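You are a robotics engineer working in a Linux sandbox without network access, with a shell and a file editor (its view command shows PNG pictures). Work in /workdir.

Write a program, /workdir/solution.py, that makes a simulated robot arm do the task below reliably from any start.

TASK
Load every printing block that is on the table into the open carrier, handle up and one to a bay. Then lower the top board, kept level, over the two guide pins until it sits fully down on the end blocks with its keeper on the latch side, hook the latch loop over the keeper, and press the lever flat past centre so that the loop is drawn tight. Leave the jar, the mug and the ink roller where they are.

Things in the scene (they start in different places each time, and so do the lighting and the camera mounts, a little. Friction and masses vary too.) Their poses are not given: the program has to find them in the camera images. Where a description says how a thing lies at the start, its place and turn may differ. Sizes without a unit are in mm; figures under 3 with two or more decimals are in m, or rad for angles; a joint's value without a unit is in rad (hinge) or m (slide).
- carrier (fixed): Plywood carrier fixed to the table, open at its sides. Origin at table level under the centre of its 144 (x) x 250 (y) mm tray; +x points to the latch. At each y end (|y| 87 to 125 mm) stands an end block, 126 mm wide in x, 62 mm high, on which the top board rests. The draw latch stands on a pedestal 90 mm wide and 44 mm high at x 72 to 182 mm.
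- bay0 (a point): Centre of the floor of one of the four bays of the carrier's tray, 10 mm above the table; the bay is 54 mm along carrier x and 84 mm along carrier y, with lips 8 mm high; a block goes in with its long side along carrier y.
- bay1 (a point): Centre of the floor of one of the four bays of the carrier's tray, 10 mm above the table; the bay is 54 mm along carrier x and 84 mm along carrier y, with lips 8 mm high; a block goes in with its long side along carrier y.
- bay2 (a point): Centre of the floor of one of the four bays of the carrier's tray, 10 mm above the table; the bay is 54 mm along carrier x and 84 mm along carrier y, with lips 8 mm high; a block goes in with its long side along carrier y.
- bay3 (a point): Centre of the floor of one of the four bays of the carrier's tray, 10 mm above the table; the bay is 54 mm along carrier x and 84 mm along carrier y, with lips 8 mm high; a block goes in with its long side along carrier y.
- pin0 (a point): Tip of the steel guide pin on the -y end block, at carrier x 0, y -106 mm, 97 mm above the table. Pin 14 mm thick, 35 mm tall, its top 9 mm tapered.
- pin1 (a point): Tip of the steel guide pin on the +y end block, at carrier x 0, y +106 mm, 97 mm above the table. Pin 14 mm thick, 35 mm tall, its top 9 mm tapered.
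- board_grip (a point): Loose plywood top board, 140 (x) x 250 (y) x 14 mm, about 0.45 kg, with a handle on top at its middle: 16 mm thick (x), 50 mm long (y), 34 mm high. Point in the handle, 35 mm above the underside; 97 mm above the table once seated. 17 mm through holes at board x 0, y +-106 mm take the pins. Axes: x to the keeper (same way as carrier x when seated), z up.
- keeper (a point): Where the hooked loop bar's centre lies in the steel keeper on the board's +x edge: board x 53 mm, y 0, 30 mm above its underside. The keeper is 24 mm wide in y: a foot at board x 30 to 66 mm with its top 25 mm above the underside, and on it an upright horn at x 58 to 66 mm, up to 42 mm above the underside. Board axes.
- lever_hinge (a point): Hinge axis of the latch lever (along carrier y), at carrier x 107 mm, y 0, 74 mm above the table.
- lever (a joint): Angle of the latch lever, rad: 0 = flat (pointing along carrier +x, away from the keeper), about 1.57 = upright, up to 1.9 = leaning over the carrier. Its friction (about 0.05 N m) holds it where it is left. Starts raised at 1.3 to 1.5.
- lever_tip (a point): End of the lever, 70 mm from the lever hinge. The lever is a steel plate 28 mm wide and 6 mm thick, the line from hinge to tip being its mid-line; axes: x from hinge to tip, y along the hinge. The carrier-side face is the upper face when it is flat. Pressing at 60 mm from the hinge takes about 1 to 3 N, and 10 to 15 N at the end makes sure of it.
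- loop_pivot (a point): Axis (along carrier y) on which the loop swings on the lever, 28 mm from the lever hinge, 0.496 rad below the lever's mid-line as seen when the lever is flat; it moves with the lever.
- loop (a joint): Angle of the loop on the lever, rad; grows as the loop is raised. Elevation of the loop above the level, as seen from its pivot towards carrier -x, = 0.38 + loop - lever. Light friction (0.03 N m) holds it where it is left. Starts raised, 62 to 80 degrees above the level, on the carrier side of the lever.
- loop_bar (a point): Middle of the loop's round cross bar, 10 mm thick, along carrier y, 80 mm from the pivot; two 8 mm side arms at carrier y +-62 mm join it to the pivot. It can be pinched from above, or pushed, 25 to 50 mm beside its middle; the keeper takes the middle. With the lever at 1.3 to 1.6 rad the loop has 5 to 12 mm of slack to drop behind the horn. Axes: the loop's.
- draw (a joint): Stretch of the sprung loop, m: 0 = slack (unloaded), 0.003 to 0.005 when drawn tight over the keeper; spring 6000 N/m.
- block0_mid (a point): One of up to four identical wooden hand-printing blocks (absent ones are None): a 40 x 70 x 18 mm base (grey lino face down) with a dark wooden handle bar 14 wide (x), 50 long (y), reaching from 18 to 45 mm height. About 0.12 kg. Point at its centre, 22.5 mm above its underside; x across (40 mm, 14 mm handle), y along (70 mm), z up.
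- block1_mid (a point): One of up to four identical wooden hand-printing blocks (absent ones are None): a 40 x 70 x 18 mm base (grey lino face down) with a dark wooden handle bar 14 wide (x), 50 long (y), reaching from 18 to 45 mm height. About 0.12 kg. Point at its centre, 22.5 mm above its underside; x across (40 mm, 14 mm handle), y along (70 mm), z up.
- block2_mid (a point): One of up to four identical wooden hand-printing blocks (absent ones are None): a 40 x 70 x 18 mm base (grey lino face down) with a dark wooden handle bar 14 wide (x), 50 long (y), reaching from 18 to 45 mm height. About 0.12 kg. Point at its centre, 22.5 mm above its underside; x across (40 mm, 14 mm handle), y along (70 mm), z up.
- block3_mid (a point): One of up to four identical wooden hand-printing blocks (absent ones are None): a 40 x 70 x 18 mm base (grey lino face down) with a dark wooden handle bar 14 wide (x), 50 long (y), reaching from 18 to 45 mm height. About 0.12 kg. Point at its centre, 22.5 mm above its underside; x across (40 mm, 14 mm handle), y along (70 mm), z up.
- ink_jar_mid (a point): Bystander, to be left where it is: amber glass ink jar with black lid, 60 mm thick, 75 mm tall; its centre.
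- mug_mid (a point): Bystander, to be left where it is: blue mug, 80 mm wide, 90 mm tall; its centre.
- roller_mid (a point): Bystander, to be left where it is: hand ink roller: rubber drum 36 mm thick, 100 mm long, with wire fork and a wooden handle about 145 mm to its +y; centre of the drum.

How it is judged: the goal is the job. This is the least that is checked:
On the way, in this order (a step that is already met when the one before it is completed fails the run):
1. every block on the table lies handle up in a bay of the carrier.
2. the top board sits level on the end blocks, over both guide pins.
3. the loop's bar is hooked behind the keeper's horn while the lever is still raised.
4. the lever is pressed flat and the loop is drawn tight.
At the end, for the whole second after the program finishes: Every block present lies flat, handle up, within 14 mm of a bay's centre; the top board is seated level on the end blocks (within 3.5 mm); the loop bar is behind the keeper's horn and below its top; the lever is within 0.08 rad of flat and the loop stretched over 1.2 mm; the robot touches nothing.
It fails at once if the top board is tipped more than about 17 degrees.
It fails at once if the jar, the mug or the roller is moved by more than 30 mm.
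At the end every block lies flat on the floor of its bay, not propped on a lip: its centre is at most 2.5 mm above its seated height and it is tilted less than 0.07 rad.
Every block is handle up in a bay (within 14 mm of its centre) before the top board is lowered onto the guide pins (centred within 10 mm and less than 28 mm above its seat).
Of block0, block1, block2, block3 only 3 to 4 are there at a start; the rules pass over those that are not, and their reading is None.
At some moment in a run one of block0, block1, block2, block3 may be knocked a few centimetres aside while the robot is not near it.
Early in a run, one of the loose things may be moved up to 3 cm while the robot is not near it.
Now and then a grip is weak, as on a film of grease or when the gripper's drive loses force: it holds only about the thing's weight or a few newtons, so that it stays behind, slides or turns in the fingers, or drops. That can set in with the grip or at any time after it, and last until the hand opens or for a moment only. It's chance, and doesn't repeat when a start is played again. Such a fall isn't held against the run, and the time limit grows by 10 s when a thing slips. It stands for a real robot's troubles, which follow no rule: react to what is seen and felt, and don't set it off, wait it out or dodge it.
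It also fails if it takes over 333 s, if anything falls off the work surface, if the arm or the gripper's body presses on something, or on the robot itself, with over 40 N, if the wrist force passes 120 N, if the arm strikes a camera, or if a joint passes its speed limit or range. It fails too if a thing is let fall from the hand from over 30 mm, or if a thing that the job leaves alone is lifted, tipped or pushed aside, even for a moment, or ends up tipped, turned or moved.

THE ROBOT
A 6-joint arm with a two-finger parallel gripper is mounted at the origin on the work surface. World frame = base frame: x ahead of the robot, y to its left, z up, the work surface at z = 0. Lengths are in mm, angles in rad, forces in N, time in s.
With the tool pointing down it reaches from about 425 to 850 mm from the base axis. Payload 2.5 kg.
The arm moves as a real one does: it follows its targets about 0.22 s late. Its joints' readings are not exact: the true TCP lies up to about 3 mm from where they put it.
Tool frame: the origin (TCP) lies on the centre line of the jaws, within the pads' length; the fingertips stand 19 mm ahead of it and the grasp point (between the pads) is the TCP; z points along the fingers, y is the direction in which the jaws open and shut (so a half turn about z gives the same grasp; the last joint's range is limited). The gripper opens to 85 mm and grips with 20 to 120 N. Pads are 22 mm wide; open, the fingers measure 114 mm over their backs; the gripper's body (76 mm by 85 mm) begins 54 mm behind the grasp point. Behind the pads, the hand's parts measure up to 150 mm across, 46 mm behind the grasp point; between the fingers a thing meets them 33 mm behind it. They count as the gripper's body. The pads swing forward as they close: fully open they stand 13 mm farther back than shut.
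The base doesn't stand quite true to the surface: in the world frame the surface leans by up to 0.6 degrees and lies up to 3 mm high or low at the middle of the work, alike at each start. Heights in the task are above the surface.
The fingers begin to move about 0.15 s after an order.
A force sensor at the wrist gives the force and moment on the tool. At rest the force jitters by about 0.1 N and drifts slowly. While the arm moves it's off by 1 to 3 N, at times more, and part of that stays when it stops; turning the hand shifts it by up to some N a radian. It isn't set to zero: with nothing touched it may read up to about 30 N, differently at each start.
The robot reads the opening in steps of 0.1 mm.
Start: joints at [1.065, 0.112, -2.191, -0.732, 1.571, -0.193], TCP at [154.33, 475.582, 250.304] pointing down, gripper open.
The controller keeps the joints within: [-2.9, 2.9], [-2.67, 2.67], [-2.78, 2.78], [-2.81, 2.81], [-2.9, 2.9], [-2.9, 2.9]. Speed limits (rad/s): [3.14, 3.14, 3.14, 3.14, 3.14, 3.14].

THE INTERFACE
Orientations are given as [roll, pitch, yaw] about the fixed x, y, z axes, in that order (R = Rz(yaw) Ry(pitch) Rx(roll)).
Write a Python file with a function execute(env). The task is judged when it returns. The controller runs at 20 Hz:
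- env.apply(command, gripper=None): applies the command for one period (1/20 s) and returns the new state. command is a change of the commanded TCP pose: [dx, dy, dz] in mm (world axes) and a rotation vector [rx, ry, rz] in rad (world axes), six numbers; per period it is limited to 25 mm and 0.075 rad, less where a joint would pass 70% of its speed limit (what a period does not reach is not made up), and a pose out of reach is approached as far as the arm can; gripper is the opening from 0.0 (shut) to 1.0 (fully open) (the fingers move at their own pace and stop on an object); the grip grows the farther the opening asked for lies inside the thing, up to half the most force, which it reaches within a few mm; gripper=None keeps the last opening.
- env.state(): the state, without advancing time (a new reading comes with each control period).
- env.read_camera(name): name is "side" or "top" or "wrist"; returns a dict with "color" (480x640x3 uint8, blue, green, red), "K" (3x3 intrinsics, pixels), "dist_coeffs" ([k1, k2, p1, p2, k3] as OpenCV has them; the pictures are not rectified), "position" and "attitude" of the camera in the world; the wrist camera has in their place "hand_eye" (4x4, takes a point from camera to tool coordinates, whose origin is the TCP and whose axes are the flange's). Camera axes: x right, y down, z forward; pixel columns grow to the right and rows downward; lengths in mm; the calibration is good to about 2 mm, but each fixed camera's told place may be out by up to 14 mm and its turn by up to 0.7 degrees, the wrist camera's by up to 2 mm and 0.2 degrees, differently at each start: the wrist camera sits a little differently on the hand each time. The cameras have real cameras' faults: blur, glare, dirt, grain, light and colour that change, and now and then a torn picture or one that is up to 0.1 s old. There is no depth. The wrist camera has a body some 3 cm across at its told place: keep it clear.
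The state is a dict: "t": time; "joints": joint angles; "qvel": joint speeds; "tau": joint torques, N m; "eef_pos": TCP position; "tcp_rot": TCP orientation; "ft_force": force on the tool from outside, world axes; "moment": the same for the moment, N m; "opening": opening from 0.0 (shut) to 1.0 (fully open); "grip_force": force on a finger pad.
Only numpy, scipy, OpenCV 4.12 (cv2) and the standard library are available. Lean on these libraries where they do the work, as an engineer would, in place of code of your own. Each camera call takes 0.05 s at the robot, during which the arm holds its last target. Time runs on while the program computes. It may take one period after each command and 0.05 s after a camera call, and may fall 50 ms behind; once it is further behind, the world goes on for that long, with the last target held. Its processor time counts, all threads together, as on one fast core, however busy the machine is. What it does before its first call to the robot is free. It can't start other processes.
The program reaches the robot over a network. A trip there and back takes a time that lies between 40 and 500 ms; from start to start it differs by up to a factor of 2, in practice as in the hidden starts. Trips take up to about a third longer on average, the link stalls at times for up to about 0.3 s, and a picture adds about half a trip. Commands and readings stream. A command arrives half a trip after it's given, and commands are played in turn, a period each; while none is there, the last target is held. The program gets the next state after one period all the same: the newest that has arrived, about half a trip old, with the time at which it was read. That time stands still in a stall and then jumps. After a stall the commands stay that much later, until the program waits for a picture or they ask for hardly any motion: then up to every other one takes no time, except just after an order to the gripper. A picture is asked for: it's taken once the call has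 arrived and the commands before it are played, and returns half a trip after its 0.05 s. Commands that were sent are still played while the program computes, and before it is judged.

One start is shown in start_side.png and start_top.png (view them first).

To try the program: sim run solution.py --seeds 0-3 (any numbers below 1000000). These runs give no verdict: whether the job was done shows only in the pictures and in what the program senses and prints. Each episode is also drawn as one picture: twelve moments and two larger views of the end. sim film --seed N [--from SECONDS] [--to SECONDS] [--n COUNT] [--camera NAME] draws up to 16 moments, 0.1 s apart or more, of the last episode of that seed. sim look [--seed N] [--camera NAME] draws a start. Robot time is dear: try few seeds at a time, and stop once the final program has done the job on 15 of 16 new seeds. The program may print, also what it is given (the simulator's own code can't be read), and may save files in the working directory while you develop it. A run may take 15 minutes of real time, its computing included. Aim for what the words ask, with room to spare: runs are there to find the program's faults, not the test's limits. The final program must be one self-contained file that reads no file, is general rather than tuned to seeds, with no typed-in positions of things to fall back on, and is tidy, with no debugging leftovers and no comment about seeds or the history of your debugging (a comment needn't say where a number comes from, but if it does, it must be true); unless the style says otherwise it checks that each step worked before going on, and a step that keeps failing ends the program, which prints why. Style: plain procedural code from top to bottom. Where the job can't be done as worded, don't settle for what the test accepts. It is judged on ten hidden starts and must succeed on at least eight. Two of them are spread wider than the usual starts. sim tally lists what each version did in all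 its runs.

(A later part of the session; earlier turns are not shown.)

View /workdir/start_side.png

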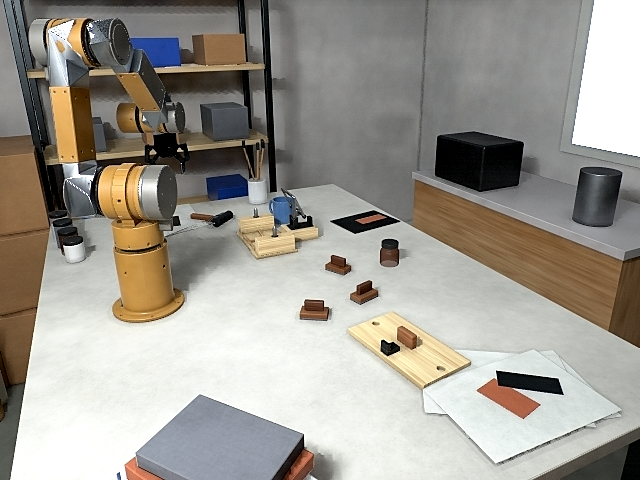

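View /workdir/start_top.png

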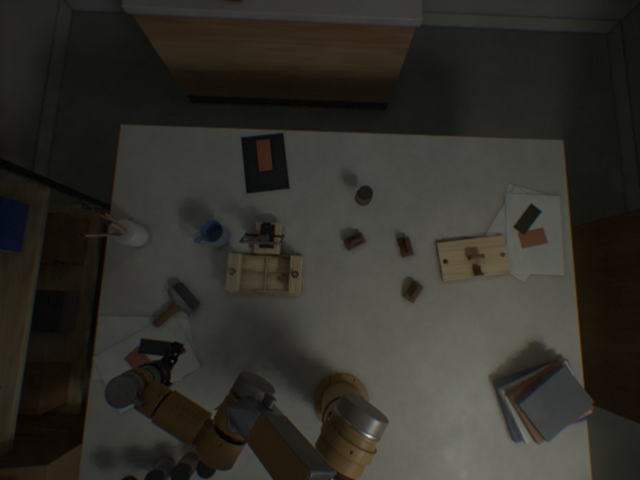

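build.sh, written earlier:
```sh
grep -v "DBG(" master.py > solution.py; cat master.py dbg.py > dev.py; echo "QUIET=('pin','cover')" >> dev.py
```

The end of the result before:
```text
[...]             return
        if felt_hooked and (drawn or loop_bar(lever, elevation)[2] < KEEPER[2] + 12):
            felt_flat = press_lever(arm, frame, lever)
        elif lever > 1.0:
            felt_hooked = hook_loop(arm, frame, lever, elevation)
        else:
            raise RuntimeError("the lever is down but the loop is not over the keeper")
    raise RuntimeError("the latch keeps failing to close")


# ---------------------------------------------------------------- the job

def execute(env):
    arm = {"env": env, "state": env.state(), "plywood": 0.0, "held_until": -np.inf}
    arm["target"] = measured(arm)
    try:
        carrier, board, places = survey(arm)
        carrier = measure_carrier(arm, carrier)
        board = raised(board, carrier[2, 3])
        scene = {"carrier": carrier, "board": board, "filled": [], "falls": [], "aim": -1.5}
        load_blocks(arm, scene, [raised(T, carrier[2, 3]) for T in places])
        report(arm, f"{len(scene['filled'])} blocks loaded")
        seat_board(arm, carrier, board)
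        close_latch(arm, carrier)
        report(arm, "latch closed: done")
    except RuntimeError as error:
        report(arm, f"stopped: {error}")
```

```bash
cd /workdir && cat build.sh && sed -n 1,480p master.py
```

```bash
cd /workdir && sed -n 480,920p master.py
```

```bash
cd /workdir && sed -n 920,1400p master.py; sim tally
```

```text
grep -v "DBG(" master.py > solution.py; cat master.py dbg.py > dev.py; echo "QUIET=('pin','cover')" >> dev.py
"""Load the printing blocks into the carrier, seat the top board on its pins and close the draw latch.

The top camera finds things roughly. The wrist camera then fits their edges from the hand
orientation in which they are handled, and the force sensor confirms each contact.
Poses are 4x4 matrices, lengths mm, boxes (x0, x1, y0, y1, z0, z1).
"""
import cv2
import numpy as np
from scipy.optimize import least_squares
from scipy.spatial.transform import Rotation

cv2.setNumThreads(1)

PERIOD = 0.05
FULL_OPENING = 85.0
NEAREST_REACH = 400.0   # free moves bend outward to stay this far from the base axis
HOVER = 152.0           # TCP height at which a held block clears the pins and the bystanders
BLOCK_GRIP, BLOCK_GAP = 44.0, 32.0   # TCP height above the underside, jaw gap for coming and going
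BOARD_GRIP, BOARD_GAP = 39.0, 28.0
FINGERTIP = 19.0
PAD_HALF_WIDTH = 11.0
PLAN_HEIGHT = 23.0      # about the mid height of the loose things

# Carrier frame.
BAYS = [(30, 45), (-30, 45), (30, -45), (-30, -45)]   # in this order no block passes over a filled bay
BAY_FLOOR, SEAT, PIN_TIP = 10.0, 62.0, 97.0
KEEPER = np.array([53.0, 0.0, 92.0])
HINGE = np.array([107.0, 0.0, 74.0])
RAISED_LATCH = (78, 135, -68, 68, 44, 181)
PEDESTAL = (72, 190, -50, 50)
TRAY = (-72, 72, -125, 125)
AROUND_TRAY = (-132, 132, -185, 185)

# Appearance from above: patches of (x0, x1, y0, y1, warmth, darkness).
CARRIER_LOOK = [(-70, 70, -125, 125, 1, 0.1), (70, 182, -45, 45, 1, 0.1), (92, 165, -22, 22, 0, 1),
                (95, 120, -66, 66, 0, 0.7), (-11, 11, 95, 117, 0.2, 0.8), (-11, 11, -117, -95, 0.2, 0.8)]
BOARD_LOOK = [(-70, 70, -125, 125, 1, 0), (-9, 9, -26, 26, 1, 0.7), (30, 68, -14, 14, 0, 1),
              (-8, 8, 98, 114, 0.5, 0.8), (-8, 8, -114, -98, 0.5, 0.8)]
BLOCK_LOOK = [(-20, 20, -35, 35, 1, 1)]


# ---------------------------------------------------------------- geometry

def pose(x, y, z, yaw=0.0, pitch=0.0, roll=0.0):
    T = np.eye(4)
    T[:3, :3] = Rotation.from_euler("xyz", [roll, pitch, yaw]).as_matrix()
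    T[:3, 3] = x, y, z
    return T


def tool(x, y, z, yaw):
    """Tool pose pointing straight down."""
    return pose(x, y, z, yaw, 0.0, np.pi)


def place(T, points):
    return np.asarray(points, float) @ T[:3, :3].T + T[:3, 3]


def relative(A, B):
    """B in the frame of A."""
    return np.linalg.inv(A) @ B


def raised(T, dz):
    return pose(0, 0, dz) @ T


def distance(A, B):
    return np.linalg.norm(A[:2, 3] - B[:2, 3])


def heading(T):
    return np.arctan2(T[1, 0], T[0, 0])


def tilt(T):
    return np.arccos(np.clip(T[2, 2], -1, 1))


def fallen(block):
    return tilt(block) > 0.5


def azimuth(T):
    return np.arctan2(T[1, 3], T[0, 3])


def turned(T, rotation_vector):
    """T turned about its own origin; the vector is in world axes."""
    T = T.copy()
    T[:3, :3] = Rotation.from_rotvec(rotation_vector).as_matrix() @ T[:3, :3]
    return T


def levelled(T):
    return pose(*T[:3, 3], heading(T))


def wrap(angle, period=2 * np.pi):
    return (angle + period / 2) % period - period / 2


def difference(A, B):
    """Shift and rotation vector, in world axes, that take B to A."""
    return np.r_[A[:3, 3] - B[:3, 3], Rotation.from_matrix(A[:3, :3] @ B[:3, :3].T).as_rotvec()]


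def inside(T, points, box, margin=0.0):
    p = place(np.linalg.inv(T), points)[..., :len(box) // 2]
    return np.all((p > np.array(box[0::2]) - margin) & (p < np.array(box[1::2]) + margin), axis=-1)


def corners(box):
    return np.array([(x, y, z) for x in box[:2] for y in box[2:4] for z in box[4:]], float)


def ray(angle):
    """Direction in the carrier's x-z plane."""
    return np.stack([np.cos(angle), np.zeros_like(angle), np.sin(angle)], -1)


def loop_pivot(lever):
    return HINGE + 28 * ray(lever - 0.496)


def loop_bar(lever, elevation):
    return loop_pivot(lever) + 80 * ray(np.pi - elevation)


# ---------------------------------------------------------------- edge models

def box_edges(box, spacing):
    """Rows of (point, tangent) along the twelve edges of a box."""
    lo, hi = np.reshape(box, (3, 2)).T
    rows = []
    for axis in range(3):
        a, b = (axis + 1) % 3, (axis + 2) % 3
        n = int((hi[axis] - lo[axis]) / spacing)
        for u in lo[a], hi[a]:
            for v in lo[b], hi[b]:
                edge = np.zeros((n, 6))
                edge[:, axis] = np.linspace(lo[axis], hi[axis], n + 2)[1:-1]
                edge[:, a], edge[:, b], edge[:, 3 + axis] = u, v, 1
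                rows.append(edge)
    return np.vstack(rows)


def ring_edges(y, z, radius):
    a = np.linspace(0, 2 * np.pi, 40, endpoint=False)
    c, s, zero = np.cos(a), np.sin(a), np.zeros_like(a)
    return np.column_stack([radius * c, y + radius * s, z + zero, -s, c, zero])


def box_faces(box, spacing):
    """Points spread over the six faces of a box."""
    lo, hi = np.reshape(box, (3, 2)).T.astype(float)
    ticks = [np.linspace(a, b, 2 * round((b - a) / spacing) + 1)[1::2] for a, b in zip(lo, hi)]
    faces = [np.meshgrid(*ticks[:k], [side], *ticks[k + 1:]) for k in range(3) for side in (lo[k], hi[k])]
    return np.vstack([np.stack(face, -1).reshape(-1, 3) for face in faces])


def make_model(boxes, spacing, rings=(), screens=()):
    """Edges of boxes and rings; screens only hide what lies behind them."""
    edges = [box_edges(box, spacing) for box in boxes] + [ring_edges(*ring) for ring in rings]
    return {"edges": np.vstack(edges), "solids": [*boxes, *screens]}


CARRIER = make_model(
    [(*TRAY, 0, 10), (-63, 63, 87, 125, 10, 62), (-63, 63, -125, -87, 10, 62), (72, 182, -45, 45, 0, 44),
     (-3, 3, -87, 87, 10, 18), (-57, 57, -3, 3, 10, 18)], 8,
    rings=[(-106, 62.5, 12), (106, 62.5, 12)],
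    screens=[(-7, 7, -113, -99, 62, 97), (-7, 7, 99, 113, 62, 97), (90, 180, -25, 25, 44, 80)])
BOARD = make_model(
    [(-70, 70, -125, 125, 0, 14), (-8, 8, -25, 25, 14, 48), (30, 66, -12, 12, 14, 25), (58, 66, -12, 12, 25, 42)], 4,
    rings=[(-106, 14, 8.5), (106, 14, 8.5)])
BLOCK = make_model([(-20, 20, -35, 35, 0, 18), (-7, 7, -25, 25, 18, 45)], 3)
LINO = 4.5
FALLEN_BLOCK = {"edges": np.vstack([BLOCK["edges"], box_edges((-20, 20, -35, 35, LINO, LINO), 3)[::2]]), "solids": BLOCK["solids"]}
BLOCK_CORNERS = np.vstack([corners(box) for box in BLOCK["solids"]])
BLOCK_SKIN = np.vstack([box_faces(box, 7) for box in BLOCK["solids"]])
BLOCK_HALO = np.vstack([box_edges(box, 12)[:, :3] for box in [(-24, 24, -39, 39, -4, 22), (-11, 11, -29, 29, 22, 49)]])
ON_SIDE, ON_END = (1.65, 2.02), 1.92   # tilts of a fallen block, its handle on a lip or on the floor


def hand_points(gap):
    """Outline of the fingers, knuckles, gripper body and wrist camera in the tool frame."""
    inner, tip = gap / 2, FINGERTIP - 13 * (gap / FULL_OPENING) ** 2
    half = [(-11, 11, inner, inner + 8, tip - 12, tip), (-12, 12, inner, inner + 15, -30, tip - 12),
            (-16, 16, inner, inner + 32, -55, -36), (-16, 16, 0, 63 + gap / 7, -90, -60), (-38, 38, 0, 42, -120, -54)]
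    points = np.vstack([np.vstack([corners(box), box_edges(box, 10)[:, :3]]) for box in half])
    return np.vstack([points, points * (1, -1, 1), corners((66, 100, -38, -4, -140, -106))])


# ---------------------------------------------------------------- vision

def project(view, points):
    q = (points - view["T"][:3, 3]) @ view["T"][:3, :3]
    depth = np.maximum(q[..., 2], 1)
    x, y = q[..., 0] / depth, q[..., 1] / depth
    k1, k2, p1, p2, k3 = view["dist"]
    r2 = np.minimum(x * x + y * y, 2.0)
    radial = 1 + r2 * (k1 + r2 * (k2 + r2 * k3))
    u = x * radial + 2 * p1 * x * y + p2 * (r2 + 2 * x * x)
    v = y * radial + 2 * p2 * x * y + p1 * (r2 + 2 * y * y)
    K = view["K"]
    return np.stack([K[0, 0] * u + K[0, 2], K[1, 1] * v + K[1, 2]], -1)


def ground_grid(x0, x1, y0, y1):
    """Points 5 mm apart, level with the loose things."""
    X, Y = np.meshgrid(np.arange(x0, x1, 5.0), np.arange(y0, y1, 5.0), indexing="ij")
    return np.stack([X, Y, np.full(X.shape, PLAN_HEIGHT)], -1)


def plan_features(view, grid):
    """Warmth of colour and local darkness, each about 0..1, on a ground grid."""
    uv = project(view, grid).astype(np.float32)
    plan = cv2.remap(view["image"], uv, None, cv2.INTER_LINEAR, borderMode=cv2.BORDER_REPLICATE)
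    b, g, r = cv2.split(plan / np.maximum(np.median(plan.reshape(-1, 3), axis=0), 1))
    grey = (b + g + r) / 3
    warm = np.clip((r - b) / (grey + 0.15), -0.05, 0.35) / 0.35
    around = cv2.morphologyEx(cv2.GaussianBlur(grey, (0, 0), 1), cv2.MORPH_CLOSE, np.ones((17, 17)))
    return warm, np.clip(1 - grey / (around + 0.02), 0, 0.6) / 0.6


def match(features, patches, angles):
    """Best correlation with a turned template at each grid point, and the angle that gave it."""
    half = int(max(np.hypot(max(-p[0], p[1]), max(-p[2], p[3])) for p in patches) / 5) + 3
    X, Y = np.meshgrid(*[np.arange(-half, half + 1) * 5.0] * 2, indexing="ij")
    padded = cv2.copyMakeBorder(np.dstack(features), half, half, half, half, cv2.BORDER_CONSTANT)
    scores = []
    for a in angles:
        x, y = X * np.cos(a) + Y * np.sin(a), Y * np.cos(a) - X * np.sin(a)
        template = np.zeros(X.shape + (2,), np.float32)
        for x0, x1, y0, y1, *value in patches:
            template[(x >= x0) & (x <= x1) & (y >= y0) & (y <= y1)] = value
        scores.append(cv2.matchTemplate(padded, cv2.GaussianBlur(template, (0, 0), 0.8), cv2.TM_CCOEFF_NORMED))
    return np.max(scores, axis=0), angles[np.argmax(scores, axis=0)]


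def open_ground(grid, keep_out):
    """Which grid points are within the arm's reach and outside the given (pose, box) areas."""
    radius = np.hypot(grid[..., 0], grid[..., 1])
    free = (radius > 350) & (radius < 860)
    for T, box in keep_out:
        free &= ~inside(T, grid, box)
    return free


def spot(view, look, keep_out=()):
    """Rough pose of the carrier or the board in a top picture, and how well it matched."""
    grid = ground_grid(200, 950, -750, 750)
    score, angle = match(plan_features(view, grid), look, np.radians(np.arange(-180, 180, 6.0)))
    best = np.unravel_index(np.argmax(score * open_ground(grid, keep_out)), score.shape)
    return pose(*grid[best][:2], 0, angle[best]), score[best]


def peaks(score, grid, least, apart):
    """Grid indices of the highest scores, best first, no two closer than apart."""
    score, found = score.copy(), []
    while score.max() > least:
        found.append(np.unravel_index(np.argmax(score), score.shape))
        score *= np.linalg.norm(grid - grid[found[-1]], axis=-1) > apart
    return found


def spot_blocks(view, keep_out):
    """Rough poses of the blocks that show clearly in a top picture."""
    grid = ground_grid(200, 950, -750, 750)
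    warm, dark = plan_features(view, grid)
    score, angle = match([warm * np.minimum(3 * dark, 1), dark], BLOCK_LOOK, np.radians(np.arange(0, 180, 12.0)))
    score *= open_ground(grid, keep_out) & (cv2.blur(dark, (5, 5)) > 0.3)
    return [pose(*grid[i][:2], 0, angle[i]) for i in peaks(score, grid, 0.82, 45)]


def colours(view):
    """Redness, warmth and brightness of each pixel on a log scale, with the table as white."""
    image = cv2.GaussianBlur(view["image"], (0, 0), 2.0)
    pixels = image[:300:4, ::4].reshape(-1, 3) + 1
    pixels = pixels[pixels[:, 1] > 0.6 * np.median(pixels[:, 1])]
    warmth = (pixels[:, 2] - pixels[:, 0]) / pixels.sum(1)
    b, g, r = cv2.split(np.log(image / np.median(pixels[warmth <= np.percentile(warmth, 35)], axis=0) + 0.04))
    return r - g - 0.6 * (g - b), r - b, g


def sample(image, view, points):
    return cv2.remap(image, project(view, points).astype(np.float32), None, cv2.INTER_LINEAR)


def block_colours(view):
    """Per pixel, 0..1: how much it looks like a block's red wood, and like its grey lino."""
    if "wood" not in view:
        redness, warmth, brightness = colours(view)
        view["wood"] = np.clip((redness - max(view["plywood"], 0) - 0.04) / 0.1, 0, 1).astype(np.float32)
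        view["lino"] = np.clip((0.3 - warmth) / 0.1, 0, 1) * np.clip(-brightness / 0.2, 0, 1) * (1 - view["wood"])
    return view["wood"], view["lino"]


def hidden(eye, points, T, solids):
    """Which points have one of the boxes between them and the eye."""
    inverse = np.linalg.inv(T)
    p = place(inverse, points)[:, None]
    d = place(inverse, eye) - p
    d[np.abs(d) < 1e-6] = 1e-6
    solids = np.asarray(solids, float)
    t0, t1 = (solids[:, 0::2] + 0.2 - p) / d, (solids[:, 1::2] - 0.2 - p) / d
    enter, leave = np.minimum(t0, t1).max(-1), np.maximum(t0, t1).min(-1)
    return ((enter < leave) & (leave > 0)).any(1)


def hand_screens(view):
    """Tool-frame boxes around the fingers and their links."""
    gap, tip = FULL_OPENING / 2 * view["opening"] - 2, FINGERTIP + 2 - 13 * view["opening"] ** 2
    return [(-13, 13, gap, gap + 17, -35, tip), (-13, 13, -gap - 17, -gap, -35, tip),
            (-20, 20, gap - 8, 78, -100, tip - 45), (-20, 20, -78, 8 - gap, -100, tip - 45)]


def in_sight(view, points, others):
    """Which points are in the picture and behind neither the hand nor the other things' (pose, boxes)."""
    uv = project(view, points)
    seen = np.all((uv > 6) & (uv < (634, 474)), axis=1)
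    for frame, solids in [(view["tool"], hand_screens(view)), *others]:
        seen &= ~hidden(view["T"][:3, 3], points, frame, solids)
    return seen


def visible_edges(view, model, T, others=()):
    return model["edges"][in_sight(view, place(T, model["edges"][:, :3]), [(T, model["solids"]), *others])]


def likeness(view, T, others=(), shifts=np.zeros((1, 3))):
    """How well the colours agree with a block at T, for each shift: wood and lino on it, no red wood around it."""
    wood, lino = block_colours(view)
    skin, halo, eye = place(T, BLOCK_SKIN), place(T, BLOCK_HALO), view["T"][:3, 3]
    itself = (T, BLOCK["solids"])
    facing = ~hidden(eye, skin, *itself)
    seen = facing & in_sight(view, skin, others)
    is_wood, is_lino = seen & (BLOCK_SKIN[:, 2] > LINO + 1), seen & (BLOCK_SKIN[:, 2] == 0)
    halo = halo[in_sight(view, halo, others) & ~hidden(eye, 2 * halo - eye, *itself)]
    if seen.sum() < 0.3 * facing.sum() or is_wood.sum() < 5 or len(halo) < 5:
        return np.zeros(len(shifts))
    score = sample(wood, view, skin[is_wood] + shifts[:, None]).mean(1)
    if is_lino.sum() >= 5:
        score = (score + sample(lino, view, skin[is_lino] + shifts[:, None]).mean(1)) / 2
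    return score - 0.7 * sample(wood, view, halo + shifts[:, None]).mean(1)


def unit_normals(along):
    return along[..., ::-1] * (1, -1) / (np.linalg.norm(along, axis=-1, keepdims=True) + 1e-9)


def image_edges(view, edges, T):
    uv = project(view, place(T, edges[:, :3]))
    return uv, unit_normals(project(view, place(T, edges[:, :3] + edges[:, 3:])) - uv)


def contrast(view, blur, uv, normals):
    """Strength of the step in brightness and warmth across the given image directions."""
    if blur not in view["gradients"]:
        b, g, r = cv2.split(cv2.GaussianBlur(view["image"], (0, 0), blur))
        level = (b + g + r) / 3 + 0.35 * np.median(g[:300:4, ::4]) + 1
        f = cv2.merge([np.log(level), 1.2 * (r - b) / level]) * np.float32(np.hypot(blur, 1.2) / 8)
        view["gradients"][blur] = np.dstack([cv2.Sobel(f, -1, 1, 0), cv2.Sobel(f, -1, 0, 1)])
    g = cv2.remap(view["gradients"][blur], uv.astype(np.float32), None, cv2.INTER_LINEAR)
    nx, ny = normals[..., :1], normals[..., 1:]
    across = np.linalg.norm(g[..., :2] * nx + g[..., 2:] * ny, axis=-1)
    along = np.linalg.norm(g[..., :2] * ny - g[..., 2:] * nx, axis=-1)
    return np.maximum(across - along, 0)


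def search(view, model, starts, reach, others=()):
    """Shift each start pose on the level to where its edges best meet the picture's; best first."""
    steps = np.linspace(-reach, reach, 2 * min(int(reach / 2), 20 if model is not BLOCK else 7) + 1)
    shifts = np.array([(x, y, 0) for x in steps for y in steps])
    results = []
    for T in starts:
        edges = visible_edges(view, model, T, others)
        if len(edges) < 30:
            results.append((0, T))
            continue
        edges = edges[::len(edges) // 120 + 1]
        uv = project(view, place(T, edges[:, :3]) + shifts[:, None])
        score = np.tanh(contrast(view, 2.0, uv, image_edges(view, edges, T)[1]) / 0.08).mean(1)
        if model is BLOCK:
            score += likeness(view, T, others, shifts)
        results.append((score.max(), pose(*shifts[score.argmax()]) @ T))
    return [T for _, T in sorted(results, key=lambda result: -result[0])]


def nearest_edges(view, uv, normals, reach):
    """Offset along each normal to the best picture edge within reach pixels, and its weight."""
    offsets = np.arange(-reach, reach + 0.1, 0.5)
    c = contrast(view, 1.0, uv[:, None] + offsets[:, None] * normals[:, None], normals[:, None])
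    peaks = (c[:, 1:-1] >= c[:, :-2]) & (c[:, 1:-1] > c[:, 2:])
    k = np.argmax(peaks * c[:, 1:-1] * np.exp(-(offsets[1:-1] / reach) ** 2), axis=1) + 1
    left, mid, right = (c[np.arange(len(c)), k + i] for i in (-1, 0, 1))
    fine = np.clip(0.25 * (right - left) / np.maximum(2 * mid - left - right, 1e-6), -0.25, 0.25)
    return offsets[k] + fine, np.tanh(mid / 0.08) * peaks.any(1)


def fit(views, model, T, spread, others=()):
    """Refine T on the pictures' edges; spread is its doubt in (x, y, z, yaw, pitch, roll).

    Returns the pose and its support, the share of the visible edges that the pictures bear out.
    """
    def moved(x):
        return T @ pose(*(x * spread))

    def misses(x):
        M = moved(x)
        return np.concatenate([((project(view, place(M, points)) - found) * normals).sum(1)
                               for view, points, found, normals, _ in matches])

    def residuals(x):
        r = misses(x)
        return np.r_[np.sign(r) * np.sqrt(weights * np.log1p((3 * r / reach) ** 2)), 2 * x]

    x = np.zeros(6)
    for reach in 8, 5, 3, 3:
        matches = []
        for view in views:
            edges = visible_edges(view, model, moved(x), others)
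            if len(edges) >= 45:
                uv, normals = image_edges(view, edges, moved(x))
                offset, weight = nearest_edges(view, uv, normals, reach)
                matches.append((view, edges[:, :3], uv + offset[:, None] * normals, normals, weight))
        if not matches:
            return T, 0.0
        weights = np.concatenate([m[-1] for m in matches])
        x = least_squares(residuals, x, max_nfev=8, ftol=1e-3).x
    return moved(x), np.mean(weights * (np.abs(misses(x)) < 1.5))


def lowest(block):
    return place(block, BLOCK_CORNERS)[:, 2].min()


def best_block(views, starts, spread, others=()):
    """The start that fits best as a block, and its merit.

    Merit is edge support plus likeness, 0 if either is poor, and less for a fit that floats off the start's height.
    """
    results = []
    for start in starts:
        T, support = fit(views, FALLEN_BLOCK if fallen(start) else BLOCK, start, spread, others)
        alike = [likeness(view, T, others)[0] for view in views]
        alike = sum(alike) / max(np.count_nonzero(alike), 1)
        floating = max(0, abs(lowest(T) - lowest(start)) - 5)
        results.append((T, (support + alike - 0.015 * floating) * (support > 0.25 and alike > 0.4)))
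    return max(results, key=lambda result: result[1])


def resting_block(view, patch, floor, yaw, pitch=0.0, roll=0.0):
    """Block in a given attitude on a floor, with its middle on the line of sight to a patch."""
    T = pose(0, 0, 0, yaw, pitch, roll)
    T = raised(T, floor - lowest(T))
    middle, eye = place(T, (0, 0, 18)), view["T"][:3, 3]
    shift = eye + (patch - eye) * (middle[2] - eye[2]) / (patch[2] - eye[2]) - middle
    return pose(shift[0], shift[1], 0) @ T


def fit_block(views, patch, carrier, any_attitude):
    """Pose of the block at a red patch of the first view, or None, and its merit."""
    view, others = views[0], [(carrier, CARRIER["solids"])]
    table, yaws = carrier[2, 3], np.radians(np.arange(0, 360, 12.0))
    by_carrier = inside(carrier, patch, TRAY, 35)
    standing = None, 0.0
    if not inside(carrier, patch, TRAY, -12):
        starts = search(view, BLOCK, [resting_block(view, patch, table, a) for a in yaws[:15]], 14, others)
        standing = best_block(views, starts[:3], (5, 5, 2, 0.1, 0.005, 0.005), others)
    if not any_attitude or (standing[1] > 1.4 and not by_carrier):
        return standing
    floors = [table, table + BAY_FLOOR + 3] if by_carrier else [table]
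    if by_carrier and abs(place(np.linalg.inv(carrier), patch)[1]) > 80:
        floors.append(table + SEAT)
    groups = [[resting_block(view, patch, z, a) for z in floors[1:] for a in yaws[:15]],
              [resting_block(view, patch, floors[:2][-1], a, roll=ON_END) for a in yaws]]
    groups += [[resting_block(view, patch, z, a, pitch=pitch) for a in yaws] for z in floors[:2] for pitch in ON_SIDE]
    starts = [T for group in groups for T in search(view, BLOCK, group, 21, others)[:2]]
```

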